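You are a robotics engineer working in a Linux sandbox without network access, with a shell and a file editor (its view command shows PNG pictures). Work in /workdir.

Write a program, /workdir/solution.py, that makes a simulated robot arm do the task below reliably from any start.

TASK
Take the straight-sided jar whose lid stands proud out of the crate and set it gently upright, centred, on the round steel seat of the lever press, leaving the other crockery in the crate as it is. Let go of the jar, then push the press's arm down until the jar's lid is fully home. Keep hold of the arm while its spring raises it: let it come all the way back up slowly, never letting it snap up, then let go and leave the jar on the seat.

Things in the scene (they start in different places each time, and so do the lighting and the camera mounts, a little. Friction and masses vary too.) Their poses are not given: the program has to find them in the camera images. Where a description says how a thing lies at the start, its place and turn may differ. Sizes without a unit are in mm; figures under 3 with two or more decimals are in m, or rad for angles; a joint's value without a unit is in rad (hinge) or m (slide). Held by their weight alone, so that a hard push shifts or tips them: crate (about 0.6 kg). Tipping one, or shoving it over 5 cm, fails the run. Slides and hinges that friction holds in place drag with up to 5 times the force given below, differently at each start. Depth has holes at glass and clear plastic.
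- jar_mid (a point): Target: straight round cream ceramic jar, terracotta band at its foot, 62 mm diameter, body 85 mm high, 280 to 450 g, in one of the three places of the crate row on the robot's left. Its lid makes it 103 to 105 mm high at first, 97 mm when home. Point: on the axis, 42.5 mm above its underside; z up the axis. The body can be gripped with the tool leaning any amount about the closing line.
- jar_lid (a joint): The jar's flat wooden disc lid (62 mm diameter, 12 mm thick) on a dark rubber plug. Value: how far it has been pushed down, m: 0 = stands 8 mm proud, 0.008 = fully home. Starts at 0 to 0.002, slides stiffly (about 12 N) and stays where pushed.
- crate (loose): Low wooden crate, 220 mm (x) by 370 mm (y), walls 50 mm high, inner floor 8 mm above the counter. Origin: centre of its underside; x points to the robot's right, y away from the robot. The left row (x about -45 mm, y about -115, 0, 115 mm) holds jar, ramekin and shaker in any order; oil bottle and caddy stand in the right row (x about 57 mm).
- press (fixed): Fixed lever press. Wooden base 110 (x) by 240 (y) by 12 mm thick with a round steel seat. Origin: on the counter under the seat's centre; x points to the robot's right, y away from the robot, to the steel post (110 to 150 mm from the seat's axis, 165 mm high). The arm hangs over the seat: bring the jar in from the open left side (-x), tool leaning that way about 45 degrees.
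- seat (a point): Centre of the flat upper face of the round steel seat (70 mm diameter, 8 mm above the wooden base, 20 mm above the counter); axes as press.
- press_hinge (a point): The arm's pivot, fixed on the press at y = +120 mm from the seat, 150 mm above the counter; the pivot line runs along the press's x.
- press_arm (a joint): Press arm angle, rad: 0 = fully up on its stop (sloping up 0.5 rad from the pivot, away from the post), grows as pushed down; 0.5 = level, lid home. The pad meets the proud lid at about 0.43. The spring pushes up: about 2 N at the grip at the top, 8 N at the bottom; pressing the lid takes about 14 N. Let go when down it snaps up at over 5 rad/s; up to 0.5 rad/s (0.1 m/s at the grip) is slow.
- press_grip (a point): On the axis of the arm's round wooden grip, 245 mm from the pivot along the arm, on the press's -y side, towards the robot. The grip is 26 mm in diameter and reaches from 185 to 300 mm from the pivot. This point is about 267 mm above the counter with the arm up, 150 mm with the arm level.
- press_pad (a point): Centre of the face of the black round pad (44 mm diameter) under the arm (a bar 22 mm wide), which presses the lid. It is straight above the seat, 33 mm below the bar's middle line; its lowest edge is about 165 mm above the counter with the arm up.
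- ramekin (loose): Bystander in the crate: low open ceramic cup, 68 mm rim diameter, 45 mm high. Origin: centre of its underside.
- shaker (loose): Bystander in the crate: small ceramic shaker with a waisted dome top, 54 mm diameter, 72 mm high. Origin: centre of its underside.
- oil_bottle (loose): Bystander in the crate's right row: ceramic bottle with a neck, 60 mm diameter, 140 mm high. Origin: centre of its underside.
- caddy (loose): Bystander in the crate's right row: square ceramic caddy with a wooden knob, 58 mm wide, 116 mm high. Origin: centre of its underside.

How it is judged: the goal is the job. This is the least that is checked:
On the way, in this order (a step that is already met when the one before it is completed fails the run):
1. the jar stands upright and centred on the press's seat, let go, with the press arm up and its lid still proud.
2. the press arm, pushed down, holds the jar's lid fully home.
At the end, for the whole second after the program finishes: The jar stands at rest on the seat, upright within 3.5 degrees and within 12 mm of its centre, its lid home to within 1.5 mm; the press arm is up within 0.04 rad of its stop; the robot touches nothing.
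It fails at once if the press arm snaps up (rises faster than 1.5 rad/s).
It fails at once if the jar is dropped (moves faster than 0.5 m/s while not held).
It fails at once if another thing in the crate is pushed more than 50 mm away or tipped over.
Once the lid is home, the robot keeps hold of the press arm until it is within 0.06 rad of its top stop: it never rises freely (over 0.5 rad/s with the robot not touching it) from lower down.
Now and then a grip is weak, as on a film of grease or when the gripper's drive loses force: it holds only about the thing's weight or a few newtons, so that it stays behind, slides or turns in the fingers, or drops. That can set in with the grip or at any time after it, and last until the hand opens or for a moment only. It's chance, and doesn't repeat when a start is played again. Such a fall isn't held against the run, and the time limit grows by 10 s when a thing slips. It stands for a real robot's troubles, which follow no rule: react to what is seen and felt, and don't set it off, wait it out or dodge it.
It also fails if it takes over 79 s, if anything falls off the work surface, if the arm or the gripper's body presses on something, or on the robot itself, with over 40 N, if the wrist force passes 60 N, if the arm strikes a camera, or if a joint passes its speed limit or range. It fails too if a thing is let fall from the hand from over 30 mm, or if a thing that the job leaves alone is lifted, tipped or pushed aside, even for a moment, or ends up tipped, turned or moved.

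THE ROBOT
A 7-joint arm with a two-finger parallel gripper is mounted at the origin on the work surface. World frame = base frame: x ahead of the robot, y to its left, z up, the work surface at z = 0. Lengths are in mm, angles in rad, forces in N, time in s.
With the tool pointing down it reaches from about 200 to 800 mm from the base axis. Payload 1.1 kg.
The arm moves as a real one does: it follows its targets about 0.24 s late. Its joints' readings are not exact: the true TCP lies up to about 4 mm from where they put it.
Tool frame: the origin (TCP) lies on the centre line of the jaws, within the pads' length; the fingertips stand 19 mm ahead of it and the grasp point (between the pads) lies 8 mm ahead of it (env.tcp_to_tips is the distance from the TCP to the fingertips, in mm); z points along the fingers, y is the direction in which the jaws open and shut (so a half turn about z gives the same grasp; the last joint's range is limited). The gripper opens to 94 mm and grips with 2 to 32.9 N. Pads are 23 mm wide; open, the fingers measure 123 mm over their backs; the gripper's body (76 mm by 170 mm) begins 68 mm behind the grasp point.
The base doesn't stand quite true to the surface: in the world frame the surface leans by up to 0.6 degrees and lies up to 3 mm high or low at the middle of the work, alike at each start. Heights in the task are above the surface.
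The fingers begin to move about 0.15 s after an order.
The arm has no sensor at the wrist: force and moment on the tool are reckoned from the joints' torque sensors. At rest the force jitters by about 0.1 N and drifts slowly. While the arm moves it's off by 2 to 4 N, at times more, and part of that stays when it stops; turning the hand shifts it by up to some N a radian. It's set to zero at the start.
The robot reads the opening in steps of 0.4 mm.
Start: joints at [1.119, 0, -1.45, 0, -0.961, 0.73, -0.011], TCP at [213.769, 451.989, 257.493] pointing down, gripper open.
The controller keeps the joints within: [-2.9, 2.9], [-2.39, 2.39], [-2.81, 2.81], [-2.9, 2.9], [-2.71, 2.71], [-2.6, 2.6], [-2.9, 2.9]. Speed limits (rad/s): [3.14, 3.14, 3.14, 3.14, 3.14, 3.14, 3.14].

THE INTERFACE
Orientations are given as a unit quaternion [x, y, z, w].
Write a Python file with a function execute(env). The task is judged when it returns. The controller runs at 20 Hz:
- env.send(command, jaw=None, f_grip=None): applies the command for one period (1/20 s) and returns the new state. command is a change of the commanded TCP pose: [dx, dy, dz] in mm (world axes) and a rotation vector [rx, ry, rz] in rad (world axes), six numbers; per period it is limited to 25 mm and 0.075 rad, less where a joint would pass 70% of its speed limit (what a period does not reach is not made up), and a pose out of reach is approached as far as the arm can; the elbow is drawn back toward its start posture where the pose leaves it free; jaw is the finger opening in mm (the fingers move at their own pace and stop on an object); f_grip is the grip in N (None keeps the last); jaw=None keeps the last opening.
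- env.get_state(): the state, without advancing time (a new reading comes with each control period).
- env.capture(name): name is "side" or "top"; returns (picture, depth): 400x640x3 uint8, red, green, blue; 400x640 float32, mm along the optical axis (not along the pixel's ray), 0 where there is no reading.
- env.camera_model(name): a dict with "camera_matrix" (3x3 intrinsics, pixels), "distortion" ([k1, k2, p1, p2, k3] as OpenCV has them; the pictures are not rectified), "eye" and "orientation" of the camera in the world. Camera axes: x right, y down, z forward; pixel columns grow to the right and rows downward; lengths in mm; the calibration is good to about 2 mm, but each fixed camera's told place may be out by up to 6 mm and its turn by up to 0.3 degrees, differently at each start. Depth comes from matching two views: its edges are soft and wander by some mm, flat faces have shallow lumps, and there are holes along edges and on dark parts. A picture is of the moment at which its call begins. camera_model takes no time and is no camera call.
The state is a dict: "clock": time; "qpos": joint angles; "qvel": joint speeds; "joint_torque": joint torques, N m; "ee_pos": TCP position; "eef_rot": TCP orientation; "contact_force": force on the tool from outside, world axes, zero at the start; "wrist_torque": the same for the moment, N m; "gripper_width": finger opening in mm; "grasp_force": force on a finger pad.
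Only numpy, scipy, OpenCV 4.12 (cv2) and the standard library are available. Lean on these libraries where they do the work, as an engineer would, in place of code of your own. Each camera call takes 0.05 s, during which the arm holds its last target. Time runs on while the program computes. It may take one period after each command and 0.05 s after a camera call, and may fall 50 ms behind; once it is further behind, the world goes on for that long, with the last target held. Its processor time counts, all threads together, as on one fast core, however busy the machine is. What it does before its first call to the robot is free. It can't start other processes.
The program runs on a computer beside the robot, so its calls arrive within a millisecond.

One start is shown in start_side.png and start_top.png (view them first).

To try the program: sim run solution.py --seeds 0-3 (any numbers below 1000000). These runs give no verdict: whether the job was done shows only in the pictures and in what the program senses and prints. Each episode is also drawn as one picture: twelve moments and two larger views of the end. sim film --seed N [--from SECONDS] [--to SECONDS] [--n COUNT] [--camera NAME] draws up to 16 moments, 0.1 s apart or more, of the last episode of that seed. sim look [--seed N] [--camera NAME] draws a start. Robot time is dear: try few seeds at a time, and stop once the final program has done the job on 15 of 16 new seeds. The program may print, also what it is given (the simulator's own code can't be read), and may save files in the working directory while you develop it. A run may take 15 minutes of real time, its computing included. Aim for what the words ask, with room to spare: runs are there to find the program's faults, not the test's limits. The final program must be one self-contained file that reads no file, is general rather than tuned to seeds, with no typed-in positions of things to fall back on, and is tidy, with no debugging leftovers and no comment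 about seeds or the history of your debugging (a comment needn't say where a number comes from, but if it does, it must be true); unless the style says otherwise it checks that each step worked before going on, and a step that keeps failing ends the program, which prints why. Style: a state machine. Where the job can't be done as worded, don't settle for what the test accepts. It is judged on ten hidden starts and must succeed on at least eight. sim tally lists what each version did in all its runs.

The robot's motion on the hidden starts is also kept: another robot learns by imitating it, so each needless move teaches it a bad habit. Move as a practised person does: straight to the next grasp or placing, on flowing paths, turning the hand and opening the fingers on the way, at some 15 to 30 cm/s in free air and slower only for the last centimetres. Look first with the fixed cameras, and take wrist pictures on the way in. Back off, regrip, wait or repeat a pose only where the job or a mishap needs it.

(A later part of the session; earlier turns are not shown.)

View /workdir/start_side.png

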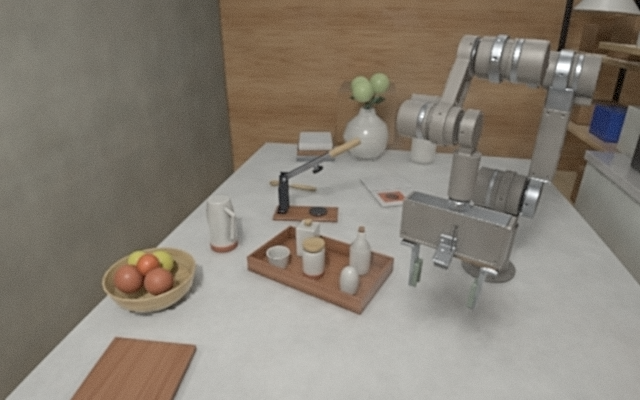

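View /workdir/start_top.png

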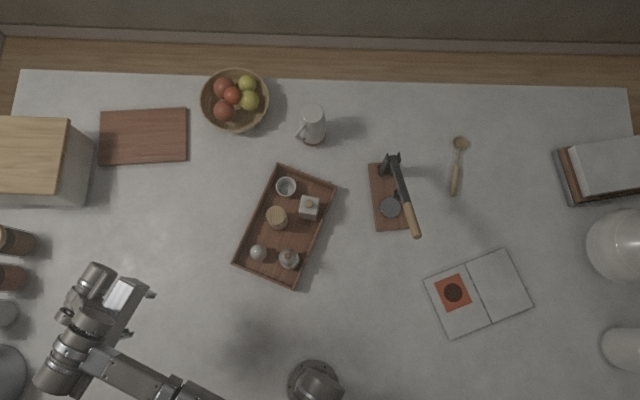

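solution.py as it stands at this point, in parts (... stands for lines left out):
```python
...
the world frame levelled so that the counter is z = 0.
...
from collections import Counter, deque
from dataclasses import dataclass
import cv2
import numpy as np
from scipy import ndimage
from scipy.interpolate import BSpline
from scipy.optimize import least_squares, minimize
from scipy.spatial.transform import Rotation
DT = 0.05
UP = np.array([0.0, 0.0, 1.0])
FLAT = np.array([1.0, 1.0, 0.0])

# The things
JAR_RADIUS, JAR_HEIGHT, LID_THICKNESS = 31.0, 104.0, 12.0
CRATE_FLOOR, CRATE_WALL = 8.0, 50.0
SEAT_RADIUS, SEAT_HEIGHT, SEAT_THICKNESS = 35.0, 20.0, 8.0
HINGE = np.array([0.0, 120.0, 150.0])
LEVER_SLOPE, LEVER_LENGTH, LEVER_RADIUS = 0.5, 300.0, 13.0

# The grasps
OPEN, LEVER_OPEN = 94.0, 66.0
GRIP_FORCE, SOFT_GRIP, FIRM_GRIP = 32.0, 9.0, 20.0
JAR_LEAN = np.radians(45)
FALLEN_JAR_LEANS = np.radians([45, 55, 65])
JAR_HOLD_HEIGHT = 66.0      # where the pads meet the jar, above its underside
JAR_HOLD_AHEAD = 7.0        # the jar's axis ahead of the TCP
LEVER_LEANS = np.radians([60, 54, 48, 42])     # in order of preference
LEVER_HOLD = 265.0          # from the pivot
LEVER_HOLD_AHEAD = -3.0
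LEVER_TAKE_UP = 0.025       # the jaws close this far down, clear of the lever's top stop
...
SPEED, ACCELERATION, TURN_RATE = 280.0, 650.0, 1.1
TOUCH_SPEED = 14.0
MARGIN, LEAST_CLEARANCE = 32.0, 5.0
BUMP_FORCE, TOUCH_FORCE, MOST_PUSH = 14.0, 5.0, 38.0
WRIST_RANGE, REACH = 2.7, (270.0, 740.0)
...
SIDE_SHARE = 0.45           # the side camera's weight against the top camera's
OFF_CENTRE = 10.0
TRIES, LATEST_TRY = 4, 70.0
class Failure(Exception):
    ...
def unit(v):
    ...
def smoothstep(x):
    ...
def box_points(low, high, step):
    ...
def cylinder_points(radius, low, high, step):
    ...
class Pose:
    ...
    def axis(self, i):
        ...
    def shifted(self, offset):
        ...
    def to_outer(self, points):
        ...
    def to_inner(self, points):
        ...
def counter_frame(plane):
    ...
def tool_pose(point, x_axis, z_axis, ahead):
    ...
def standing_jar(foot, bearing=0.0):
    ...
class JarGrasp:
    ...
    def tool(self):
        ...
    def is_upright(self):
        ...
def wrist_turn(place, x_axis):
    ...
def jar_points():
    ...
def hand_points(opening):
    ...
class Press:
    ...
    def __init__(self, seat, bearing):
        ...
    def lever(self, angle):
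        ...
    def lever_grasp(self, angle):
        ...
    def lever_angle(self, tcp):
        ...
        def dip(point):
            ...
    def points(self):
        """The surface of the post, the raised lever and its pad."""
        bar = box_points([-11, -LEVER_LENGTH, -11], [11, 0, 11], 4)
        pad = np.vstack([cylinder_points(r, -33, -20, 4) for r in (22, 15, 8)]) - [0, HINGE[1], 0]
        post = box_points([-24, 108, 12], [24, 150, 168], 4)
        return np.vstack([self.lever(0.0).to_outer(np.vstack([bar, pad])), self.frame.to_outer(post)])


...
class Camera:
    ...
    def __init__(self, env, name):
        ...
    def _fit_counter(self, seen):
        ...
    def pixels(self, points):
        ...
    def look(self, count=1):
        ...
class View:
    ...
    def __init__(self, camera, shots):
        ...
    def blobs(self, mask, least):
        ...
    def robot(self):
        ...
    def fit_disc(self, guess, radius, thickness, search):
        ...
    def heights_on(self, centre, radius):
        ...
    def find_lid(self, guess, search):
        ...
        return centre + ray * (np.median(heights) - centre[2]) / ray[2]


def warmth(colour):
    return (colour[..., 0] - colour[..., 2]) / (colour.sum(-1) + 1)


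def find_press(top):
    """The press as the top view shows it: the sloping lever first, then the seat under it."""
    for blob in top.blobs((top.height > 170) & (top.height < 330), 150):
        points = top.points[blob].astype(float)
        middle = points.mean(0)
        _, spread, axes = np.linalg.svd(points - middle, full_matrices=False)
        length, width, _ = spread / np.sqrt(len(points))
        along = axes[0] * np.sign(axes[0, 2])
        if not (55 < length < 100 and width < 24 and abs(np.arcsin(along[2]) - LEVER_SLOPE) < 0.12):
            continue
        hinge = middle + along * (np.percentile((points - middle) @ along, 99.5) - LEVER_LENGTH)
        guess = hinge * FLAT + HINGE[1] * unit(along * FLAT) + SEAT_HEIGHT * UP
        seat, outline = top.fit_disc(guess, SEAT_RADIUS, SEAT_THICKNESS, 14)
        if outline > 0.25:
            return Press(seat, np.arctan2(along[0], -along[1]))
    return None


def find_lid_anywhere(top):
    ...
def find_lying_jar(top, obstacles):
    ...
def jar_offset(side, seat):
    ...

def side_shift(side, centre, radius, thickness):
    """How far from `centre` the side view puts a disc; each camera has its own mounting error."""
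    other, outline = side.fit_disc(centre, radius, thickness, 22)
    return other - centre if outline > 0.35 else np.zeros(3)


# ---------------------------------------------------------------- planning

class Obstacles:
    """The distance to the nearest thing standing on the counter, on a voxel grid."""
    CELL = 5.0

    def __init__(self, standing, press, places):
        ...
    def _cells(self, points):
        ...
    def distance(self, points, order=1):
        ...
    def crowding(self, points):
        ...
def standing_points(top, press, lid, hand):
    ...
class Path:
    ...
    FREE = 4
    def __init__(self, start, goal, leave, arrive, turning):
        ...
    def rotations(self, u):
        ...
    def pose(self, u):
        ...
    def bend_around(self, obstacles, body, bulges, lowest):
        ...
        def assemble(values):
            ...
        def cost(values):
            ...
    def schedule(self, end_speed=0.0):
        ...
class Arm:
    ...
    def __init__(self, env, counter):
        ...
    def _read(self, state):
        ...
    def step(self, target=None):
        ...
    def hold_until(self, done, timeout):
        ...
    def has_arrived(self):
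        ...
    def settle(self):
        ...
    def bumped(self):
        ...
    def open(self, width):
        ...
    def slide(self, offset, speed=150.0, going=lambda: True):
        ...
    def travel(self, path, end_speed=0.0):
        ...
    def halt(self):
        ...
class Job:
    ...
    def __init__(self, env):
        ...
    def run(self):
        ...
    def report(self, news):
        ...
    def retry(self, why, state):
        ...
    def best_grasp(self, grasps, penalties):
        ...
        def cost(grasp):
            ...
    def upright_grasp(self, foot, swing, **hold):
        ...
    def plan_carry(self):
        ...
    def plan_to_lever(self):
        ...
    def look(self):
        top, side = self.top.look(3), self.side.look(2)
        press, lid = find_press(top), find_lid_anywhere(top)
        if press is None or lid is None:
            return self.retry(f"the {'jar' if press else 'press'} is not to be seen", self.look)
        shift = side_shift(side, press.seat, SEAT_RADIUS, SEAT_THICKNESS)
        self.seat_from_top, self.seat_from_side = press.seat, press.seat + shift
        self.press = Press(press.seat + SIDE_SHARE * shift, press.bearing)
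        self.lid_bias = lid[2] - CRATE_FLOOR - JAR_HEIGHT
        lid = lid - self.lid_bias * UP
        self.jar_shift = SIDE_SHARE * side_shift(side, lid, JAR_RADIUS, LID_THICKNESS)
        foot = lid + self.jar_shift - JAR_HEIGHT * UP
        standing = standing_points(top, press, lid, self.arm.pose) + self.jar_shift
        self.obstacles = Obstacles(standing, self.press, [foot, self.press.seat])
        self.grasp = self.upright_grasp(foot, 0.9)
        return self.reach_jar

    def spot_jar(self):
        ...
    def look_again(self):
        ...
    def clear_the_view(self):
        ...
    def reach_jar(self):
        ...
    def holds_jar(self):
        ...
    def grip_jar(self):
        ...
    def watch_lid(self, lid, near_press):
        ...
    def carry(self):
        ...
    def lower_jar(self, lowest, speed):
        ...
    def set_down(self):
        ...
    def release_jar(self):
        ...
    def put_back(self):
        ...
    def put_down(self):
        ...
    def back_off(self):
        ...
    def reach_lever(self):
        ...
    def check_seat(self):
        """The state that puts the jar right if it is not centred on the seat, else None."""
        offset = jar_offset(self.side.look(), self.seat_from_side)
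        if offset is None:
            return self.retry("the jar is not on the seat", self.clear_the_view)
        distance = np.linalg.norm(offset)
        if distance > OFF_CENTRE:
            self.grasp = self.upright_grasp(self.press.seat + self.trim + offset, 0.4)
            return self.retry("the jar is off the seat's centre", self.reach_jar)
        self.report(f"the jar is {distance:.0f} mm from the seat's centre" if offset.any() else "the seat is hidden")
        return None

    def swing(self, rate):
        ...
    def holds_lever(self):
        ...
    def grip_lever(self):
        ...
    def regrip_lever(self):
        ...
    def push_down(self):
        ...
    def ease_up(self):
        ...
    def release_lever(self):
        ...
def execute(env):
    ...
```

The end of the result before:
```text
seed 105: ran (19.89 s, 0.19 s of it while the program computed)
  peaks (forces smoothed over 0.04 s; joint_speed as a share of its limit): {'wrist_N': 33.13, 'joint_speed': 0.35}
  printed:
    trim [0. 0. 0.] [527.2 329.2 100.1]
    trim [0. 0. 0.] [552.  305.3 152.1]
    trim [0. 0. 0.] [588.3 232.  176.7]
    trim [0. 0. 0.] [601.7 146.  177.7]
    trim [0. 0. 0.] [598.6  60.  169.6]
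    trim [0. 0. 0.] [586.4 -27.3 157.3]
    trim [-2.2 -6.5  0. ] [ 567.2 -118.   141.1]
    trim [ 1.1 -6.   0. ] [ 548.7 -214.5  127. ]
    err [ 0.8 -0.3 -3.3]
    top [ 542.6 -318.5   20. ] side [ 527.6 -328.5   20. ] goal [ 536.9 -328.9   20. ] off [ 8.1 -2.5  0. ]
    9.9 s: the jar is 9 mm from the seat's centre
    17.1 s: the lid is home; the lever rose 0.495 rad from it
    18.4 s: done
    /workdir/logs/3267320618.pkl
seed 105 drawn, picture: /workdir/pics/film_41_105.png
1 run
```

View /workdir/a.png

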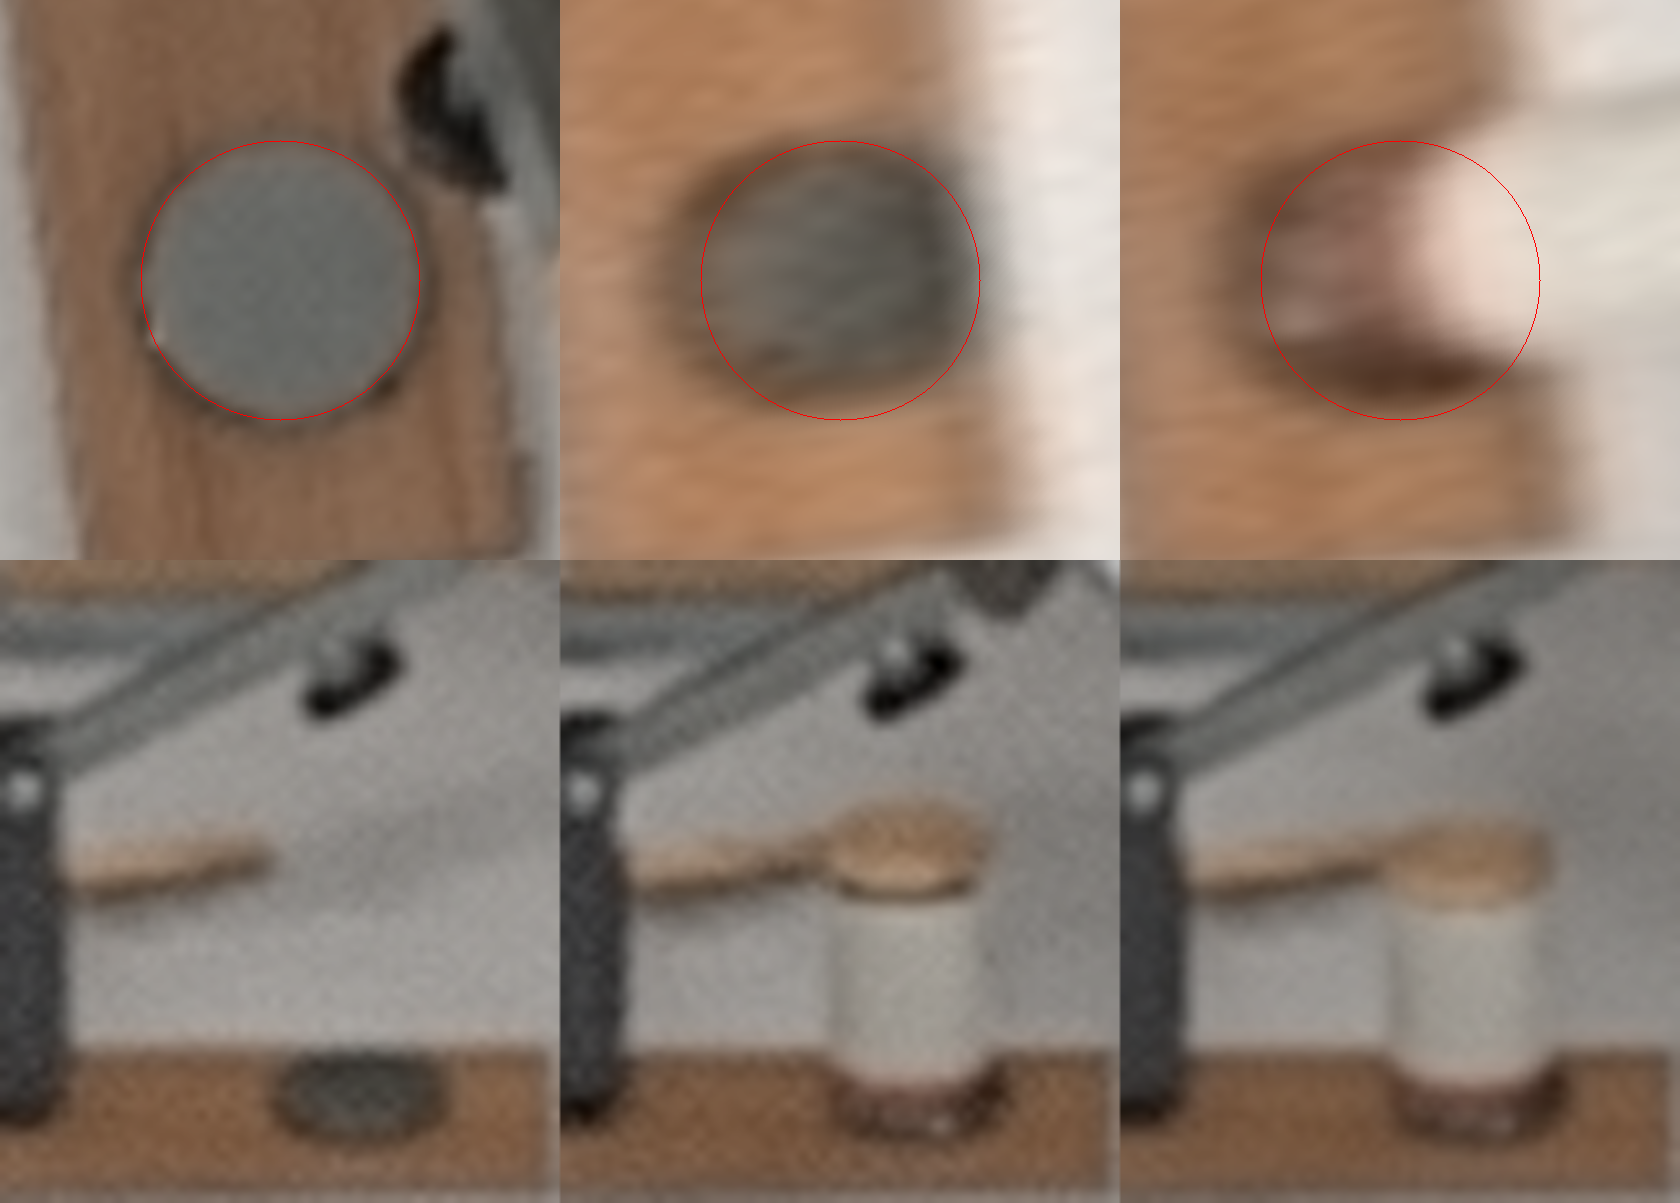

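```bash
cd /workdir; python3 - <<'E'
s=open('solution.py').read()
a='''            return self.retry("the jar is off the seat's centre", self.reach_jar)
'''
assert s.count(a)==1
s=s.replace(a,'''            closing = self.press.frame.axis(1)      # the jaws centre the jar this way, so the aim must move
            self.trim = self.trim - np.clip(offset @ closing / 2, -5, 5) * closing
'''+a)
open('solution.py','w').write(s)
E
sim run solution.py --seeds 200-203 | grep -v "printed\|drawn"; sim run solution.py --seeds 204-207| grep -v "printed\|drawn"; sim tally | tail -2
```

```text
seed 200: ran (19.45 s, 0.3 s of it while the program computed)
  peaks (forces smoothed over 0.04 s; joint_speed as a share of its limit): {'wrist_N': 19.73, 'joint_speed': 0.35}
    9.4 s: the jar is 1 mm from the seat's centre
    16.9 s: the lid is home; the lever rose 0.504 rad from it
    18.1 s: done
seed 201: ran (18.82 s, 0.32 s of it while the program computed)
  peaks (forces smoothed over 0.04 s; joint_speed as a share of its limit): {'wrist_N': 39.05, 'joint_speed': 0.33}
    9.0 s: the jar is 4 mm from the seat's centre
    16.2 s: the lid is home; the lever rose 0.496 rad from it
    17.5 s: done
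seed 202: ran (26.86 s, 0.26 s of it while the program computed)
  peaks (forces smoothed over 0.04 s; joint_speed as a share of its limit): {'wrist_N': 41.11, 'joint_speed': 0.46}
    9.8 s: the jar is off the seat's centre
    16.9 s: the jar is 5 mm from the seat's centre
    24.3 s: the lid is home; the lever rose 0.504 rad from it
    25.6 s: done
seed 203: ran (18.87 s, 0.23 s of it while the program computed)
  peaks (forces smoothed over 0.04 s; joint_speed as a share of its limit): {'wrist_N': 20.43, 'joint_speed': 0.34}
    8.8 s: the jar is 1 mm from the seat's centre
    16.3 s: the lid is home; the lever rose 0.506 rad from it
    17.6 s: done
4 run
seed 204: ran (18.91 s, 0.26 s of it while the program computed)
  peaks (forces smoothed over 0.04 s; joint_speed as a share of its limit): {'wrist_N': 23.18, 'joint_speed': 0.33}
    8.9 s: the jar is 3 mm from the seat's centre
    16.3 s: the lid is home; the lever rose 0.498 rad from it
    17.6 s: done
seed 205: ran (18.44 s, 0.24 s of it while the program computed)
  peaks (forces smoothed over 0.04 s; joint_speed as a share of its limit): {'wrist_N': 19.46, 'joint_speed': 0.3}
    8.6 s: the jar is 4 mm from the seat's centre
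    15.8 s: the lid is home; the lever rose 0.498 rad from it
    17.1 s: done
seed 206: ran (19.05 s, 0.25 s of it while the program computed)
  peaks (forces smoothed over 0.04 s; joint_speed as a share of its limit): {'wrist_N': 34.92, 'joint_speed': 0.37}
    9.0 s: the jar is 7 mm from the seat's centre
    16.4 s: the lid is home; the lever rose 0.503 rad from it
    17.8 s: done
seed 207: ran (19.28 s, 0.23 s of it while the program computed)
  peaks (forces smoothed over 0.04 s; joint_speed as a share of its limit): {'wrist_N': 20.07, 'joint_speed': 0.34}
    9.3 s: the jar is 3 mm from the seat's centre
    16.7 s: the lid is home; the lever rose 0.503 rad from it
    18.0 s: done
4 run
version 14, devrun.py: 1 runs, on seeds 105; peak wrist force 33 N, highest fall 0 mm, largest shift of a thing to be left alone 0 mm
version 15, solution.py as it stands: 8 runs, on seeds 200-207; peak wrist force 41 N, highest fall 0 mm, largest shift of a thing to be left alone 0 mm
```

```bash
cd /workdir; cat > tail.py <<'E'
_w=Job.watch_lid
def _wl(s,lid,near_press):
    _w(s,lid,near_press)
    if near_press: print('trim',s.trim,s.arm.pose.pos)
Job.watch_lid=_wl
def _cs(s):
    print('top',s.seat_from_top,'side',s.seat_from_side,'goal',s.press.seat+s.trim,'off',jar_offset(s.side.look(),s.seat_from_side));raise Failure('x')
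Job.check_seat=_cs
_r=Job.release_jar
def _rj(s):
    print('err',s.arm.pose.pos-s.path.goal.pos-s.trim);return _r(s)
Job.release_jar=_rj
E
cat solution.py shim.py tail.py > devrun.py; sim run devrun.py --seeds 202; sim run devrun.py --seeds 206; cat > viz.py <<'E'
exec(open('rec.py').read())
rows=[]
for f in sys.argv[1:]:
  e,j=setup(f)
  T=[]
  t=[c for c in e.caps if c[0]=='top'];sd=[c for c in e.caps if c[0]=='side']
  c=t[-2];l=[l for l in e.log if l['clock']<=c[1]+1e-6][-1];lid=View(j.top,[c[2]]).find_lid(l['pos']+[0,-5,33],20)
  for cam,cs,c,z,r in((j.top,t[1:4],j.seat_from_top,-4,35),(j.top,[c],lid,-6,31),(j.top,t[-1:],j.seat_from_top,-4,35),(j.side,sd[1:3],j.seat_from_side,-4,35),(j.side,sd[-3:],j.seat_from_side,-4,35)):
    v=View(cam,[x[2] for x in cs]);X,Y=np.meshgrid(np.arange(-63,63,1/3),np.arange(-63,63,1/3))
    im=cv2.remap(v.colour,cam.pixels(c+np.dstack([-Y,-X,0*X+z])),None,cv2.INTER_CUBIC);im=np.ascontiguousarray((im*1.4).clip(0,255).astype('u1')[...,::-1]);cv2.circle(im,(189,189),r*3,(0,0,255),1);T.append(im)
  rows.append(np.hstack(T))
cv2.imwrite('a.png',np.vstack(rows))
E
python3 viz.py $(ls -tr logs/*|tail -3)
```

View /workdir/a.png

```text
seed 202: ran (11.29 s, 0.24 s of it while the program computed)
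  peaks (forces smoothed over 0.04 s; joint_speed as a share of its limit): {'wrist_N': 7.27, 'joint_speed': 0.46}
  printed:
    trim [ 1.7 -5.   0. ] [532.  -47.  178.3]
    trim [ 3.2 -4.2 -0. ] [ 503.6 -131.3  137.2]
    err [ 1.  -0.4 -4.7]
    top [ 496.4 -241.3   20. ] side [ 485.4 -232.3   20. ] goal [ 494.6 -241.5   20. ] off [11.8 -2.9  0. ]
    Stopped: x
    /workdir/logs/3350829694.pkl
seed 202 drawn, picture: /workdir/pics/film_50_202.png
1 run
seed 206: ran (10.48 s, 0.18 s of it while the program computed)
  peaks (forces smoothed over 0.04 s; joint_speed as a share of its limit): {'wrist_N': 5.26, 'joint_speed': 0.35}
  printed:
    trim [-0.9  0.9  0. ] [546.4  42.9 162.7]
    trim [0.7 1.  0. ] [571.1 -39.1 147.1]
    err [ 3.  -0.1 -4.1]
    top [ 615.5 -187.6   20. ] side [ 610.5 -189.6   20. ] goal [ 613.9 -187.5   20. ] off [ 7.1 -2.   0. ]
    Stopped: x
    /workdir/logs/3364996747.pkl
seed 206 drawn, picture: /workdir/pics/film_51_206.png
1 run
```

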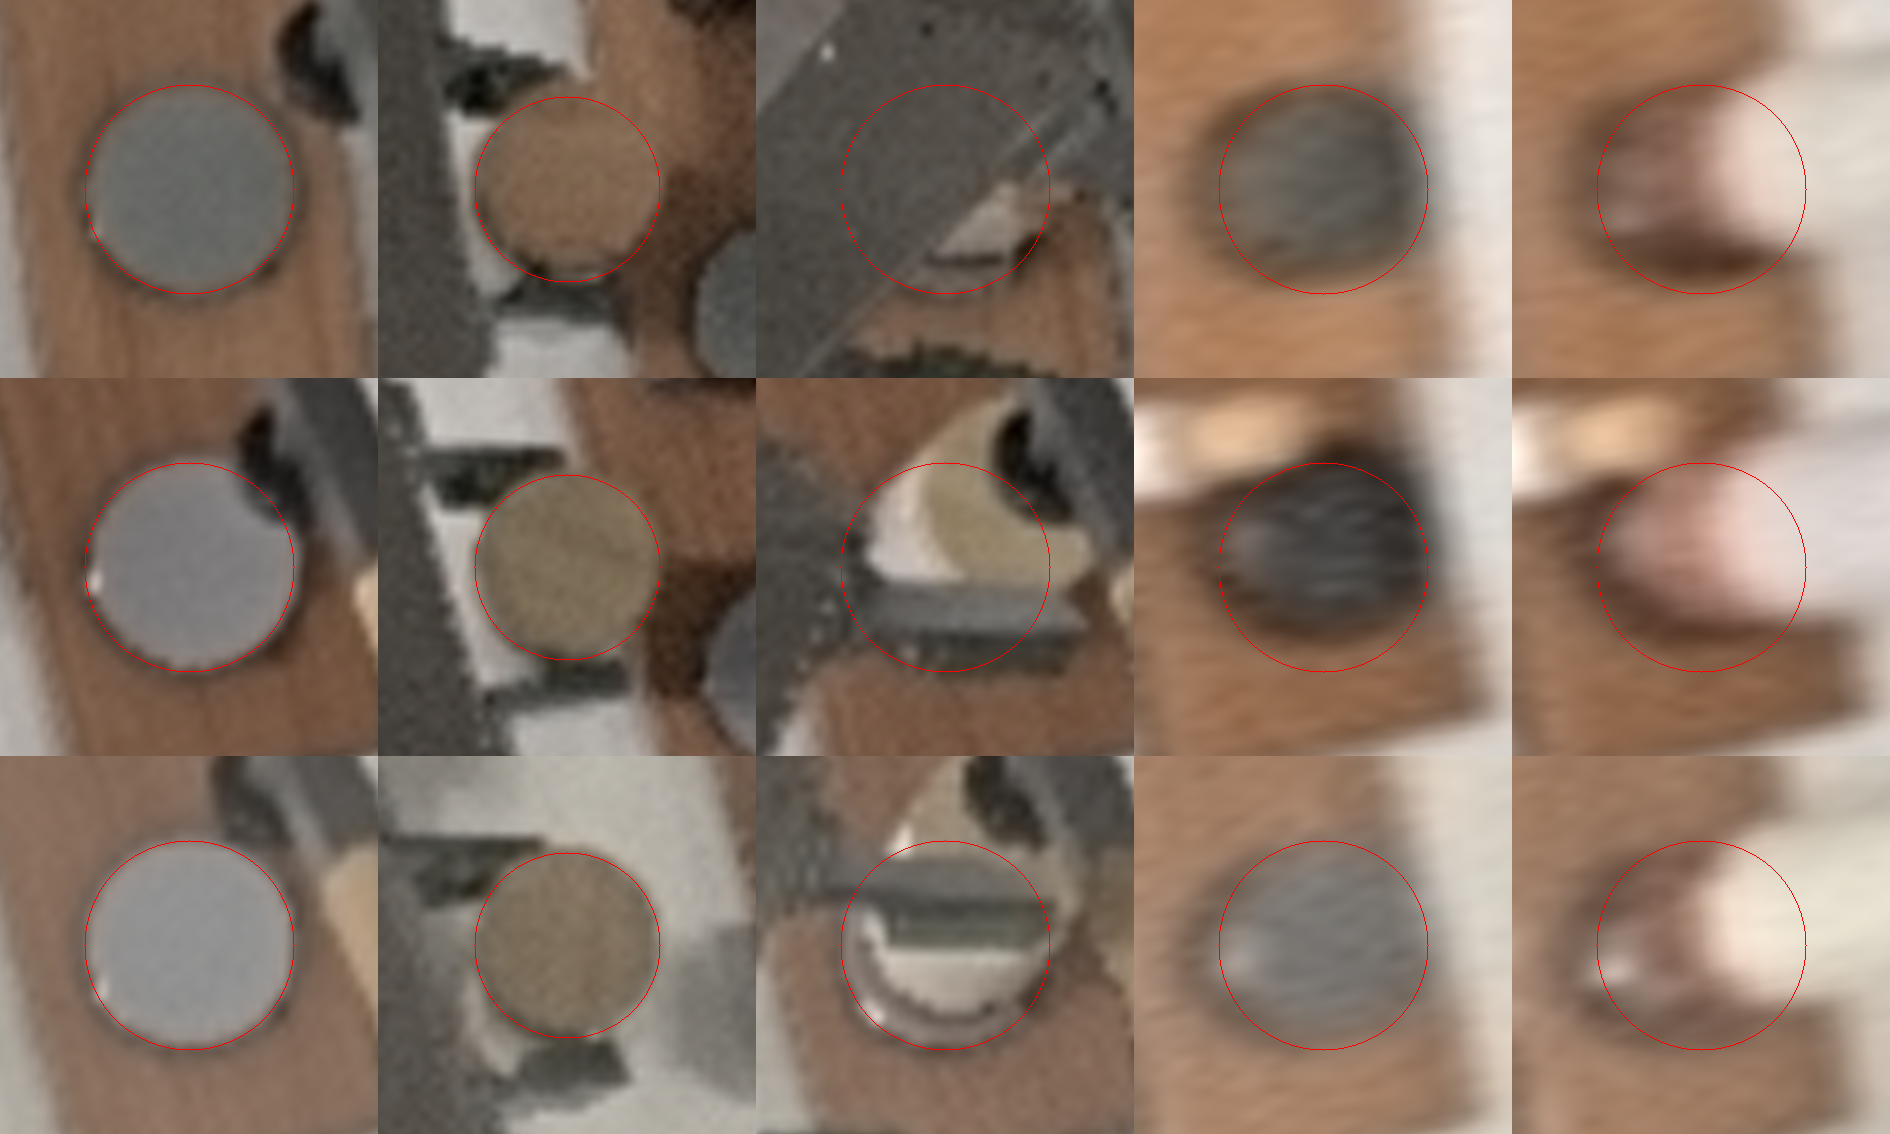

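```bash
cd /workdir; cat > ed.py <<'E'
s=open('solution.py').read()
def rep(a,b,n=1):
    global s
    assert s.count(a)==n,(a,s.count(a))
    s=s.replace(a,b)
rep("HINGE = np","BASE_HALF_WIDTH, BASE_HEIGHT = 55.0, 12.0\nHINGE = np")
rep('''def find_press(top):''','''def find_seat(view, guess, search):
    """The seat's centre near the press `guess`, by the pattern of grey steel on the wooden base, or None."""
    size = np.array([BASE_HALF_WIDTH + 25, BASE_HALF_WIDTH], int) + search
    y, x = np.mgrid[-size[1]:size[1] + 1, -size[0]:size[0] + 1].astype(float)
    eye = guess.frame.to_inner(view.camera.pose.pos)
    dx, dy = eye[:2] / (eye[2] - BASE_HEIGHT)   # how a ray moves across the base as it rises
    base = np.any([abs(x - dx * below) < BASE_HALF_WIDTH for below in (0, BASE_HEIGHT)], 0)
    seat = np.any([np.hypot(x + dx * above, y + dy * above) < SEAT_RADIUS
                   for above in np.linspace(0, SEAT_THICKNESS, 4)], 0)
    pattern = cv2.GaussianBlur(np.float32(base & ~seat), (0, 0), 3)
    grid = np.dstack([x, y, np.full_like(x, BASE_HEIGHT)])[search:-search, search:-search]
    at = view.camera.pixels(guess.frame.to_outer(grid.reshape(-1, 3)).reshape(grid.shape))
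    wood = cv2.remap(warmth(view.colour), at, None, cv2.INTER_LINEAR)
    covered = ndimage.maximum_filter(~(view.height < SEAT_HEIGHT + 20) & ndimage.maximum_filter(view.height > 45, 3), 3)
    seen = cv2.remap(np.float32(~covered), at, None, cv2.INTER_NEAREST)
    score = np.nan_to_num(cv2.matchTemplate(pattern, wood, cv2.TM_CCOEFF_NORMED, mask=seen))
    row, col = np.unravel_index(score.argmax(), score.shape)
    print('%.2f'%score.max(),end=' ')
    if score.max() < 0.6:
        return None
    return guess.frame.to_outer([search - col, search - row, SEAT_HEIGHT])


def find_press(top):''')
open('solution.py','w').write(s)
E
python3 ed.py; cat > ev.py <<'E'
exec(open('rec.py').read())
import glob,os
S.Job.report=lambda *a:None
A=[]
for f in sorted(glob.glob('logs/*'),key=os.path.getmtime):
  e,j=setup(f)
  t=[c for c in e.caps if c[0]=='top'];sd=[c for c in e.caps if c[0]=='side']
  vt=View(j.top,[x[2] for x in t[1:4]]);vs=View(j.side,[x[2] for x in sd[1:3]]);g=Press(j.seat_from_top,j.press.bearing)
  a=find_seat(vt,g,12);b=find_seat(vs,g,22);ve=View(j.side,[x[2] for x in sd[-3:]])
  o0,o1=jar_offset(ve,j.seat_from_side),jar_offset(ve,b)
  print(f[5:9],'top d',(a-j.seat_from_top)[:2],'side d',(b-j.seat_from_side)[:2],'off old',o0,'new',o1)
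E
python3 ev.py
```

```text
0.98 0.79 2363 top d [ 1. -3.] side d [ 1. -2.] off old [2.6 3.8 0. ] new [1.8 5.8 0. ]
0.98 0.78 2531 top d [ 0.7 -4.1] side d [ 0.3 -4.4] off old [-2.3  3.2  0. ] new [-2.7  7.3  0. ]
0.98 0.82 2586 top d [ 1.4 -1.7] side d [ 2.2 -1.5] off old [ 1.8 -0.4  0. ] new [-0.5  1.   0. ]
0.99 0.81 2586 top d [ 0.3 -3. ] side d [-0.4 -3.6] off old [-2.6  0.2  0. ] new [-2.4  3.9  0. ]
0.99 0.78 2588 top d [ 0.8 -4. ] side d [-0.1 -1.2] off old [ 3.9 -0.1  0. ] new [4.  1.2 0. ]
0.99 0.79 2614 top d [ 1.2 -1.9] side d [ 1.1 -3.2] off old [3.7 1.  0. ] new [2.4 3.8 0. ]
0.98 0.86 2617 top d [ 1.2 -0.7] side d [ 0.2 -1.1] off old [ 4.4 -1.7  0. ] new [ 4.  -0.6  0. ]
0.98 0.82 2619 top d [ 1.7 -2.6] side d [-0.1 -2. ] off old [3.4 2.6 0. ] new [3.7 4.4 0. ]
0.98 0.84 2619 top d [ 1.2 -2.9] side d [0.4 0.9] off old [-0.2  2.7  0. ] new [-0.6  2.   0. ]
0.98 0.86 2863 top d [ 1.2 -0.7] side d [ 0.2 -1.1] off old [ 5.9 -0.8  0. ] new [5.8 0.3 0. ]
0.98 0.84 2864 top d [ 1.2 -2.9] side d [0.4 0.9] off old [0.4 4.3 0. ] new [-0.3  3.3  0. ]
0.99 0.78 2903 top d [ 0.8 -4. ] side d [-0.1 -1.2] off old None new None
0.98 0.79 2907 top d [ 1. -3.] side d [ 1. -2.] off old None new None
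0.99 0.78 3009 top d [ 0.8 -4. ] side d [-0.1 -1.2] off old [5.7 1.4 0. ] new [5.5 2.5 0. ]
0.98 0.79 3014 top d [ 1. -3.] side d [ 1. -2.] off old [-0.6  3.2  0. ] new [-1.9  5.2  0. ]
0.99 0.81 3078 top d [ 0.3 -3. ] side d [-0.4 -3.6] off old [-0.6 -2.5  0. ] new [0.5 1.2 0. ]
0.98 0.86 3129 top d [ 1.2 -0.7] side d [ 0.2 -1.1] off old [1.7 0.2 0. ] new [1.3 1.2 0. ]
0.97 0.83 3177 top d [ 0.3 -1. ] side d [0.6 5. ] off old [-2.1  3.   0. ] new [-2.2 -1.8  0. ]
0.98 0.74 3267 top d [ 0.1 -1. ] side d [ 2.2 -6.1] off old [ 6.5 -1.9  0. ] new [4.  4.1 0. ]
0.99 0.78 3350 top d [ 1.5 -1.7] side d [16.  10.1] off old [10.  -3.3  0. ] new [ -5.6 -13.1   0. ]
0.98 0.86 3364 top d [1.  0.3] side d [ 0.8 -1.3] off old [ 4.  -2.9  0. ] new [ 3.3 -1.7  0. ]
```

```bash
cd /workdir; python3 - <<'E'
s=open('solution.py').read()
i=s.index("def find_seat(");j=s.index("def find_press")
s=(s[:i]+s[j:]).replace("BASE_HALF_WIDTH, BASE_HEIGHT = 55.0, 12.0\n","")
open('solution.py','w').write(s)
E
cat > ev.py <<'E'
exec(open('rec.py').read())
import glob,os
A=[]
for f in sorted(glob.glob('logs/*'),key=os.path.getmtime):
  e,j=setup(f)
  sd=[c for c in e.caps if c[0]=='side']
  vs=View(j.side,[x[2] for x in sd[1:3]]);g=Press(j.seat_from_top,j.press.bearing);ve=View(j.side,[x[2] for x in sd[-3:]])
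  P=vs.points[vs.height>60].astype(float);L=g.lever(0).to_inner(P);k=(abs(L[:,0])<45)&(abs(L[:,2])<35)&(L[:,1]<-30)&(L[:,1]>-340);L=L[k]
  gr=L[L[:,1]<-190];Q=g.frame.to_inner(P);Q=Q[(abs(Q[:,0])<55)&(abs(Q[:,1]-130)<50)&(Q[:,2]<135)]
  o=jar_offset(ve,j.seat_from_side)
  if o is None: continue
  jar=g.frame.to_inner(j.seat_from_side+o);old=g.frame.to_inner(j.seat_from_side)
  r=[jar[0],jar[1],old[0]-jar[0],np.median(L[:,0])-jar[0],np.median(Q[:,0])-jar[0],old[1]-jar[1],np.median(Q[:,1])-130-jar[1],np.percentile(L[:,1],.5)+300-jar[1],np.median(gr[:,2])]
  A.append(r);print(f[5:9],np.array(r),len(L),len(Q))
print(np.mean(A,0),np.std(A,0))
E
python3 ev.py
```

```text
2363 [ -3.8   1.5   3.8  -7.6 -16.6  -2.5 -10.    1.2   1.3] 432 197
2531 [  2.6   2.9   3.   -6.7 -19.4   2.5  -9.5   4.1   4.7] 376 192
2586 [  3.8  -3.1  -0.7  -8.3 -19.1  -1.6  -5.8   6.3   0.9] 401 152
2586 [ 12.9   1.2   0.5  -8.2 -16.9   2.6  -5.3   6.5   2.9] 449 183
2588 [ -0.3   6.8   0.1  -8.5 -18.6  -3.8 -14.3  -2.1   2.2] 437 196
2614 [ -2.9   0.9   0.7  -9.  -16.9  -3.7  -7.6   4.8   2.7] 419 177
2617 [  5.8   2.8  -2.9 -12.4 -23.6  -3.7  -4.7   3.7   3.1] 398 167
2619 [ -3.5   8.6   1.6  -9.  -18.   -3.9  -7.5   1.1   5.2] 540 230
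2619 [  4.1  -2.5   2.7  -8.  -19.   -0.   -6.4   7.9  -0.5] 437 188
2863 [  5.3   4.5  -2.4 -12.  -23.2  -5.4  -6.4   2.    3.1] 398 167
2864 [  2.6  -1.8   4.3  -6.5 -17.5  -0.7  -7.    7.3  -0.5] 437 188
3009 [ -1.9   8.6   1.7  -6.9 -17.   -5.6 -16.   -3.8   2.2] 437 196
3014 [ -3.1  -1.6   3.2  -8.2 -17.3   0.6  -6.9   4.3   1.3] 432 197
3078 [ 15.9   2.9  -2.5 -11.2 -19.9   0.9  -7.    4.8   2.9] 449 183
3129 [  3.2   0.8  -0.3  -9.8 -21.1  -1.6  -2.6   5.8   3.1] 398 167
3177 [  0.2   0.9   3.5  -7.2 -17.9   1.2  -1.5   4.1   4.8] 425 171
3267 [ 10.5 -10.2  -2.8 -10.6 -21.2  -6.1  -9.8   6.8  -4.8] 402 172
3350 [ -5.7   0.6  -5.9  -7.6 -18.3  -8.8  -2.8   3.5   1.6] 456 169
3364 [  4.4  -2.4  -3.9 -12.6 -19.9  -3.   -5.8   3.9  -2.2] 486 184
[  2.6   1.1   0.2  -9.  -19.   -2.3  -7.2   3.8   1.8] [5.7 4.3 2.9 1.9 2.  3.  3.5 3.  2.4]
```

```bash
cd /workdir; cat > ed.py <<'E'
s=open('solution.py').read()
def rep(a,b,n=1):
    global s
    assert s.count(a)==n,(a,s.count(a))
    s=s.replace(a,b)
rep('''# ---------------------------------------------------------------- planning''','''def press_shift(side, press):
    """The side view's shift of the press, from the seat's outline and from the lever's flank and tip."""
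    by_seat = side_shift(side, press.seat, SEAT_RADIUS, SEAT_THICKNESS)
    lever = press.lever(0.0)
    x, y, z = lever.to_inner(side.points[side.height > HINGE[2]].astype(float)).T
    on_lever = (abs(x) < 45) & (abs(z) < 35) & (y < -30) & (y > -LEVER_LENGTH - 40)
    if on_lever.sum() < 150:
        return by_seat
    flank, tip = np.median(x[on_lever]), np.percentile(y[on_lever], 0.5)
    by_lever = lever.rot.apply([flank + BAR_HALF_WIDTH, tip + LEVER_LENGTH, 0.0]) * FLAT
    return (by_seat + by_lever) / 2 if np.linalg.norm(by_seat - by_lever) < 24 else by_seat


# ---------------------------------------------------------------- planning''')
rep("        shift = side_shift(side, press.seat, SEAT_RADIUS, SEAT_THICKNESS)\n","        shift = press_shift(side, press)\n")
rep("LEVER_SLOPE, LEVER_LENGTH, LEVER_RADIUS = 0.5, 300.0, 13.0","LEVER_SLOPE, LEVER_LENGTH, LEVER_RADIUS, BAR_HALF_WIDTH = 0.5, 300.0, 13.0, 11.0")
rep("bar = box_points([-11, -LEVER_LENGTH, -11], [11, 0, 11], 4)","half = BAR_HALF_WIDTH\n        bar = box_points([-half, -LEVER_LENGTH, -half], [half, 0, half], 4)")
open('solution.py','w').write(s)
E
python3 ed.py; python3 - <<'E'
exec(open('rec.py').read())
import glob
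for f in sorted(glob.glob('logs/*')):
  e,j=setup(f);sd=[c for c in e.caps if c[0]=='side'];o=jar_offset(View(j.side,[sd[-1][2]]),j.seat_from_side)
  print(None if o is None else o[:2],end=' ')
E
echo; sim run solution.py --seeds 300-303 | grep -v "printed\|drawn"; sim run solution.py --seeds 304-307| grep -v "printed\|drawn"
```

```text
[0.4 4. ] [-3.   4.2] [-2.5 -0.7] [-3.4  1.3] [2.7 0.7] [-1.2 -0.2] [ 2.1 -1.5] [2.1 2.4] [-3.1  3.4] [ 1.7 -1.4] [-3.6  4.6] None None [4.8 3.8] [-0.5  2.7] [-0.8 -2.3] [-3.6  0.2] [-3.9  3.5] [-1.2 -1.2] [ 2.8 -0.1] [ 1.6 -2.7] 
seed 300: ran (19.04 s, 0.29 s of it while the program computed)
  peaks (forces smoothed over 0.04 s; joint_speed as a share of its limit): {'wrist_N': 22.34, 'joint_speed': 0.32}
    9.1 s: the jar is 3 mm from the seat's centre
    16.4 s: the lid is home; the lever rose 0.502 rad from it
    17.7 s: done
seed 301: ran (19.51 s, 0.21 s of it while the program computed)
  peaks (forces smoothed over 0.04 s; joint_speed as a share of its limit): {'wrist_N': 22.18, 'joint_speed': 0.31}
    9.4 s: the jar is 4 mm from the seat's centre
    16.9 s: the lid is home; the lever rose 0.499 rad from it
    18.2 s: done
seed 302: ran (19.12 s, 0.28 s of it while the program computed)
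  peaks (forces smoothed over 0.04 s; joint_speed as a share of its limit): {'wrist_N': 37.45, 'joint_speed': 0.33}
    9.3 s: the jar is 4 mm from the seat's centre
    16.5 s: the lid is home; the lever rose 0.491 rad from it
    17.8 s: done
seed 303: ran (19.49 s, 0.29 s of it while the program computed)
  peaks (forces smoothed over 0.04 s; joint_speed as a share of its limit): {'wrist_N': 30.38, 'joint_speed': 0.37}
    9.5 s: the jar is 4 mm from the seat's centre
    16.9 s: the lid is home; the lever rose 0.496 rad from it
    18.2 s: done
4 run
seed 304: ran (18.5 s, 0.2 s of it while the program computed)
  peaks (forces smoothed over 0.04 s; joint_speed as a share of its limit): {'wrist_N': 19.67, 'joint_speed': 0.33}
    8.6 s: the jar is 4 mm from the seat's centre
    15.9 s: the lid is home; the lever rose 0.501 rad from it
    17.2 s: done
seed 305: ran (19.68 s, 0.33 s of it while the program computed)
  peaks (forces smoothed over 0.04 s; joint_speed as a share of its limit): {'wrist_N': 23.88, 'joint_speed': 0.36}
    9.7 s: the jar is 2 mm from the seat's centre
    17.1 s: the lid is home; the lever rose 0.498 rad from it
    18.4 s: done
seed 306: ran (19.25 s, 0.2 s of it while the program computed)
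  peaks (forces smoothed over 0.04 s; joint_speed as a share of its limit): {'wrist_N': 21.77, 'joint_speed': 0.36}
    9.2 s: the jar is 3 mm from the seat's centre
    16.6 s: the lid is home; the lever rose 0.496 rad from it
    17.9 s: done
seed 307: ran (18.19 s, 0.24 s of it while the program computed)
  peaks (forces smoothed over 0.04 s; joint_speed as a share of its limit): {'wrist_N': 37.34, 'joint_speed': 0.33}
    8.5 s: the jar is 1 mm from the seat's centre
    15.6 s: the lid is home; the lever rose 0.490 rad from it
    16.9 s: done
4 run
```

```bash
cd /workdir; sim run solution.py --seeds 308-311 | grep -v "printed\|drawn"; sim run solution.py --seeds 312-315| grep -v "printed\|drawn"; sim tally | tail -5; python3 -c "
import cv2,numpy as np,glob
t=[cv2.resize(cv2.imread(glob.glob('pics/film_*_%d.png'%i)[0])[675+130:675+350,780:1020],None,fx=2,fy=2,interpolation=cv2.INTER_CUBIC) for i in range(300,316)]
cv2.imwrite('a.png',np.vstack([np.hstack(t[i:i+4]) for i in range(0,16,4)]))"; awk 'length>120' solution.py; grep -n "DBG\|open(.*['\"]" solution.py
```

View /workdir/a.png

```text
seed 308: ran (19.84 s, 0.24 s of it while the program computed)
  peaks (forces smoothed over 0.04 s; joint_speed as a share of its limit): {'wrist_N': 32.05, 'joint_speed': 0.35}
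    3.7 s: the grip on the jar is weak
    9.8 s: the jar is 3 mm from the seat's centre
    17.2 s: the lid is home; the lever rose 0.505 rad from it
    18.5 s: done
seed 309: ran (18.58 s, 0.28 s of it while the program computed)
  peaks (forces smoothed over 0.04 s; joint_speed as a share of its limit): {'wrist_N': 24.18, 'joint_speed': 0.4}
    8.7 s: the jar is 3 mm from the seat's centre
    16.0 s: the lid is home; the lever rose 0.490 rad from it
    17.3 s: done
seed 310: ran (18.48 s, 0.28 s of it while the program computed)
  peaks (forces smoothed over 0.04 s; joint_speed as a share of its limit): {'wrist_N': 23.65, 'joint_speed': 0.37}
    8.5 s: the jar is 4 mm from the seat's centre
    15.9 s: the lid is home; the lever rose 0.497 rad from it
    17.2 s: done
seed 311: ran (18.72 s, 0.27 s of it while the program computed)
  peaks (forces smoothed over 0.04 s; joint_speed as a share of its limit): {'wrist_N': 22.68, 'joint_speed': 0.37}
    8.8 s: the jar is 3 mm from the seat's centre
    16.1 s: the lid is home; the lever rose 0.497 rad from it
    17.4 s: done
4 run
seed 312: ran (19.57 s, 0.28 s of it while the program computed)
  peaks (forces smoothed over 0.04 s; joint_speed as a share of its limit): {'wrist_N': 39.53, 'joint_speed': 0.33}
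    9.4 s: the jar is 5 mm from the seat's centre
    17.0 s: the lid is home; the lever rose 0.508 rad from it
    18.3 s: done
seed 313: ran (19.21 s, 0.26 s of it while the program computed)
  peaks (forces smoothed over 0.04 s; joint_speed as a share of its limit): {'wrist_N': 42.19, 'joint_speed': 0.34}
    9.4 s: the jar is 2 mm from the seat's centre
    16.6 s: the lid is home; the lever rose 0.492 rad from it
    17.9 s: done
seed 314: ran (18.86 s, 0.21 s of it while the program computed)
  peaks (forces smoothed over 0.04 s; joint_speed as a share of its limit): {'wrist_N': 24.53, 'joint_speed': 0.34}
    9.0 s: the jar is 7 mm from the seat's centre
    16.3 s: the lid is home; the lever rose 0.496 rad from it
    17.6 s: done
seed 315: ran (19.59 s, 0.24 s of it while the program computed)
  peaks (forces smoothed over 0.04 s; joint_speed as a share of its limit): {'wrist_N': 33.7, 'joint_speed': 0.36}
    9.3 s: the jar is 5 mm from the seat's centre
    17.0 s: the lid is home; the lever rose 0.508 rad from it
    18.3 s: done
4 run
version 13, solution.py: 8 runs, on seeds 100-107; peak wrist force 38 N, highest fall 0 mm, largest shift of a thing to be left alone 0 mm
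version 14, devrun.py: 1 runs, on seeds 105; peak wrist force 33 N, highest fall 0 mm, largest shift of a thing to be left alone 0 mm
version 15, solution.py: 8 runs, on seeds 200-207; peak wrist force 41 N, highest fall 0 mm, largest shift of a thing to be left alone 0 mm
version 16, devrun.py: 2 runs, on seeds 202,206; peak wrist force 7 N, highest fall 0 mm, largest shift of a thing to be left alone 0 mm
version 17, solution.py as it stands: 16 runs, on seeds 300-315; peak wrist force 42 N, highest fall 0 mm, largest shift of a thing to be left alone 0 mm
```

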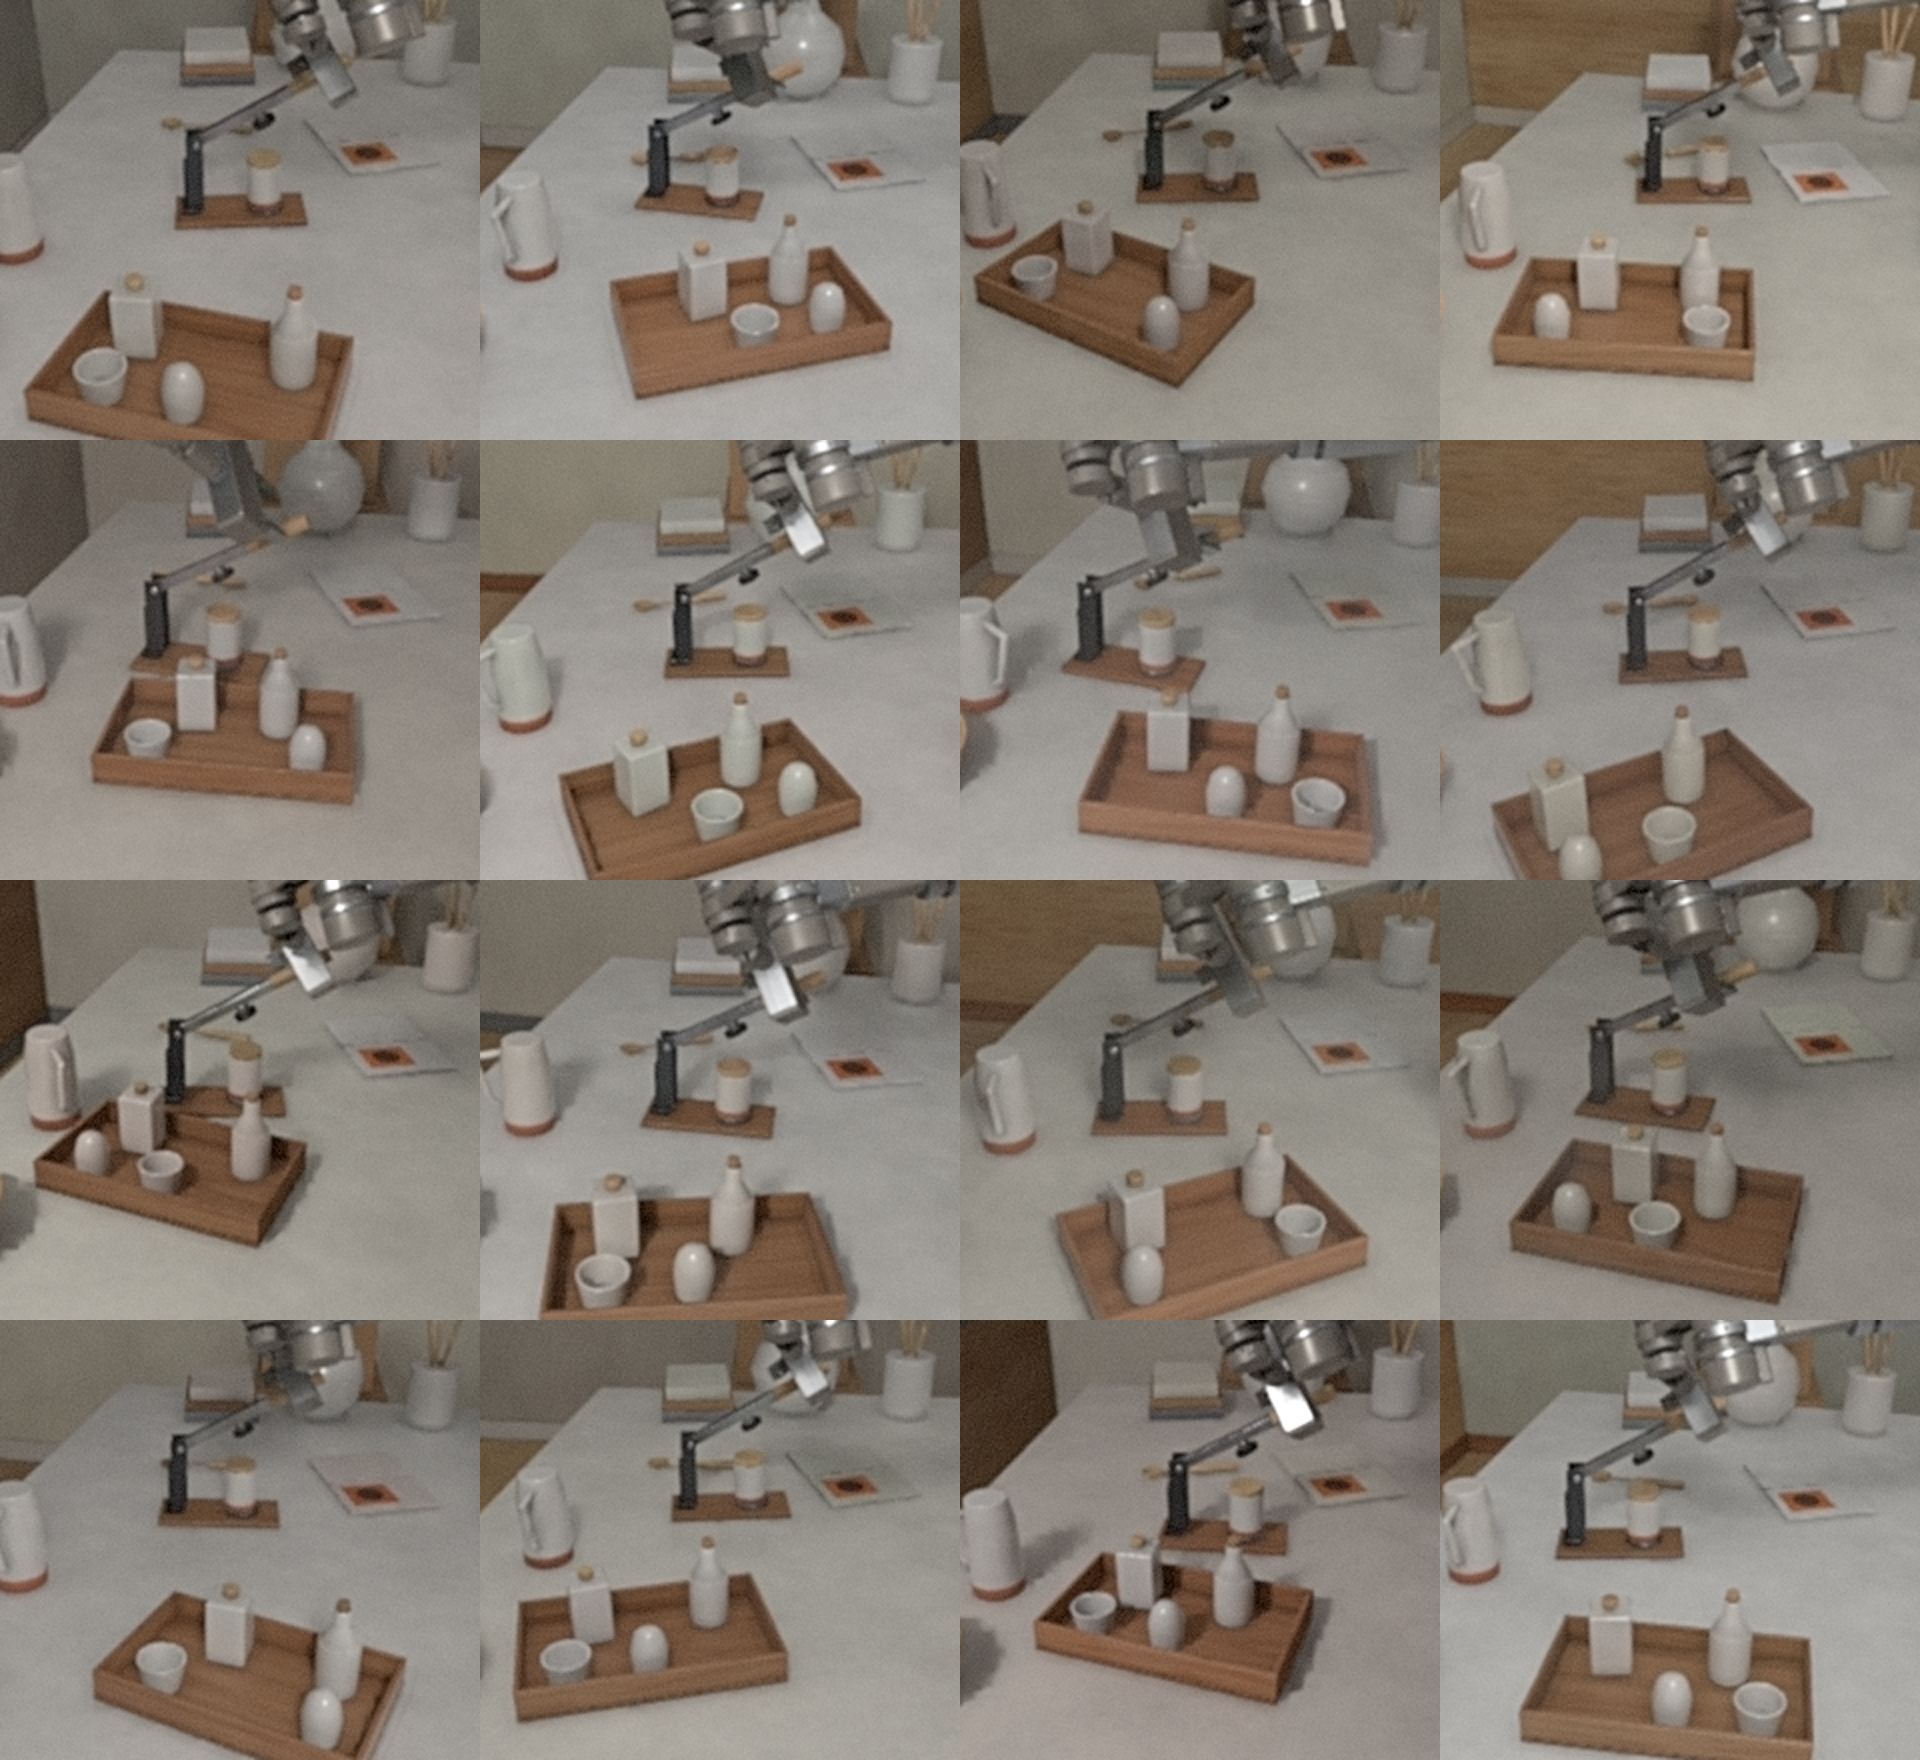

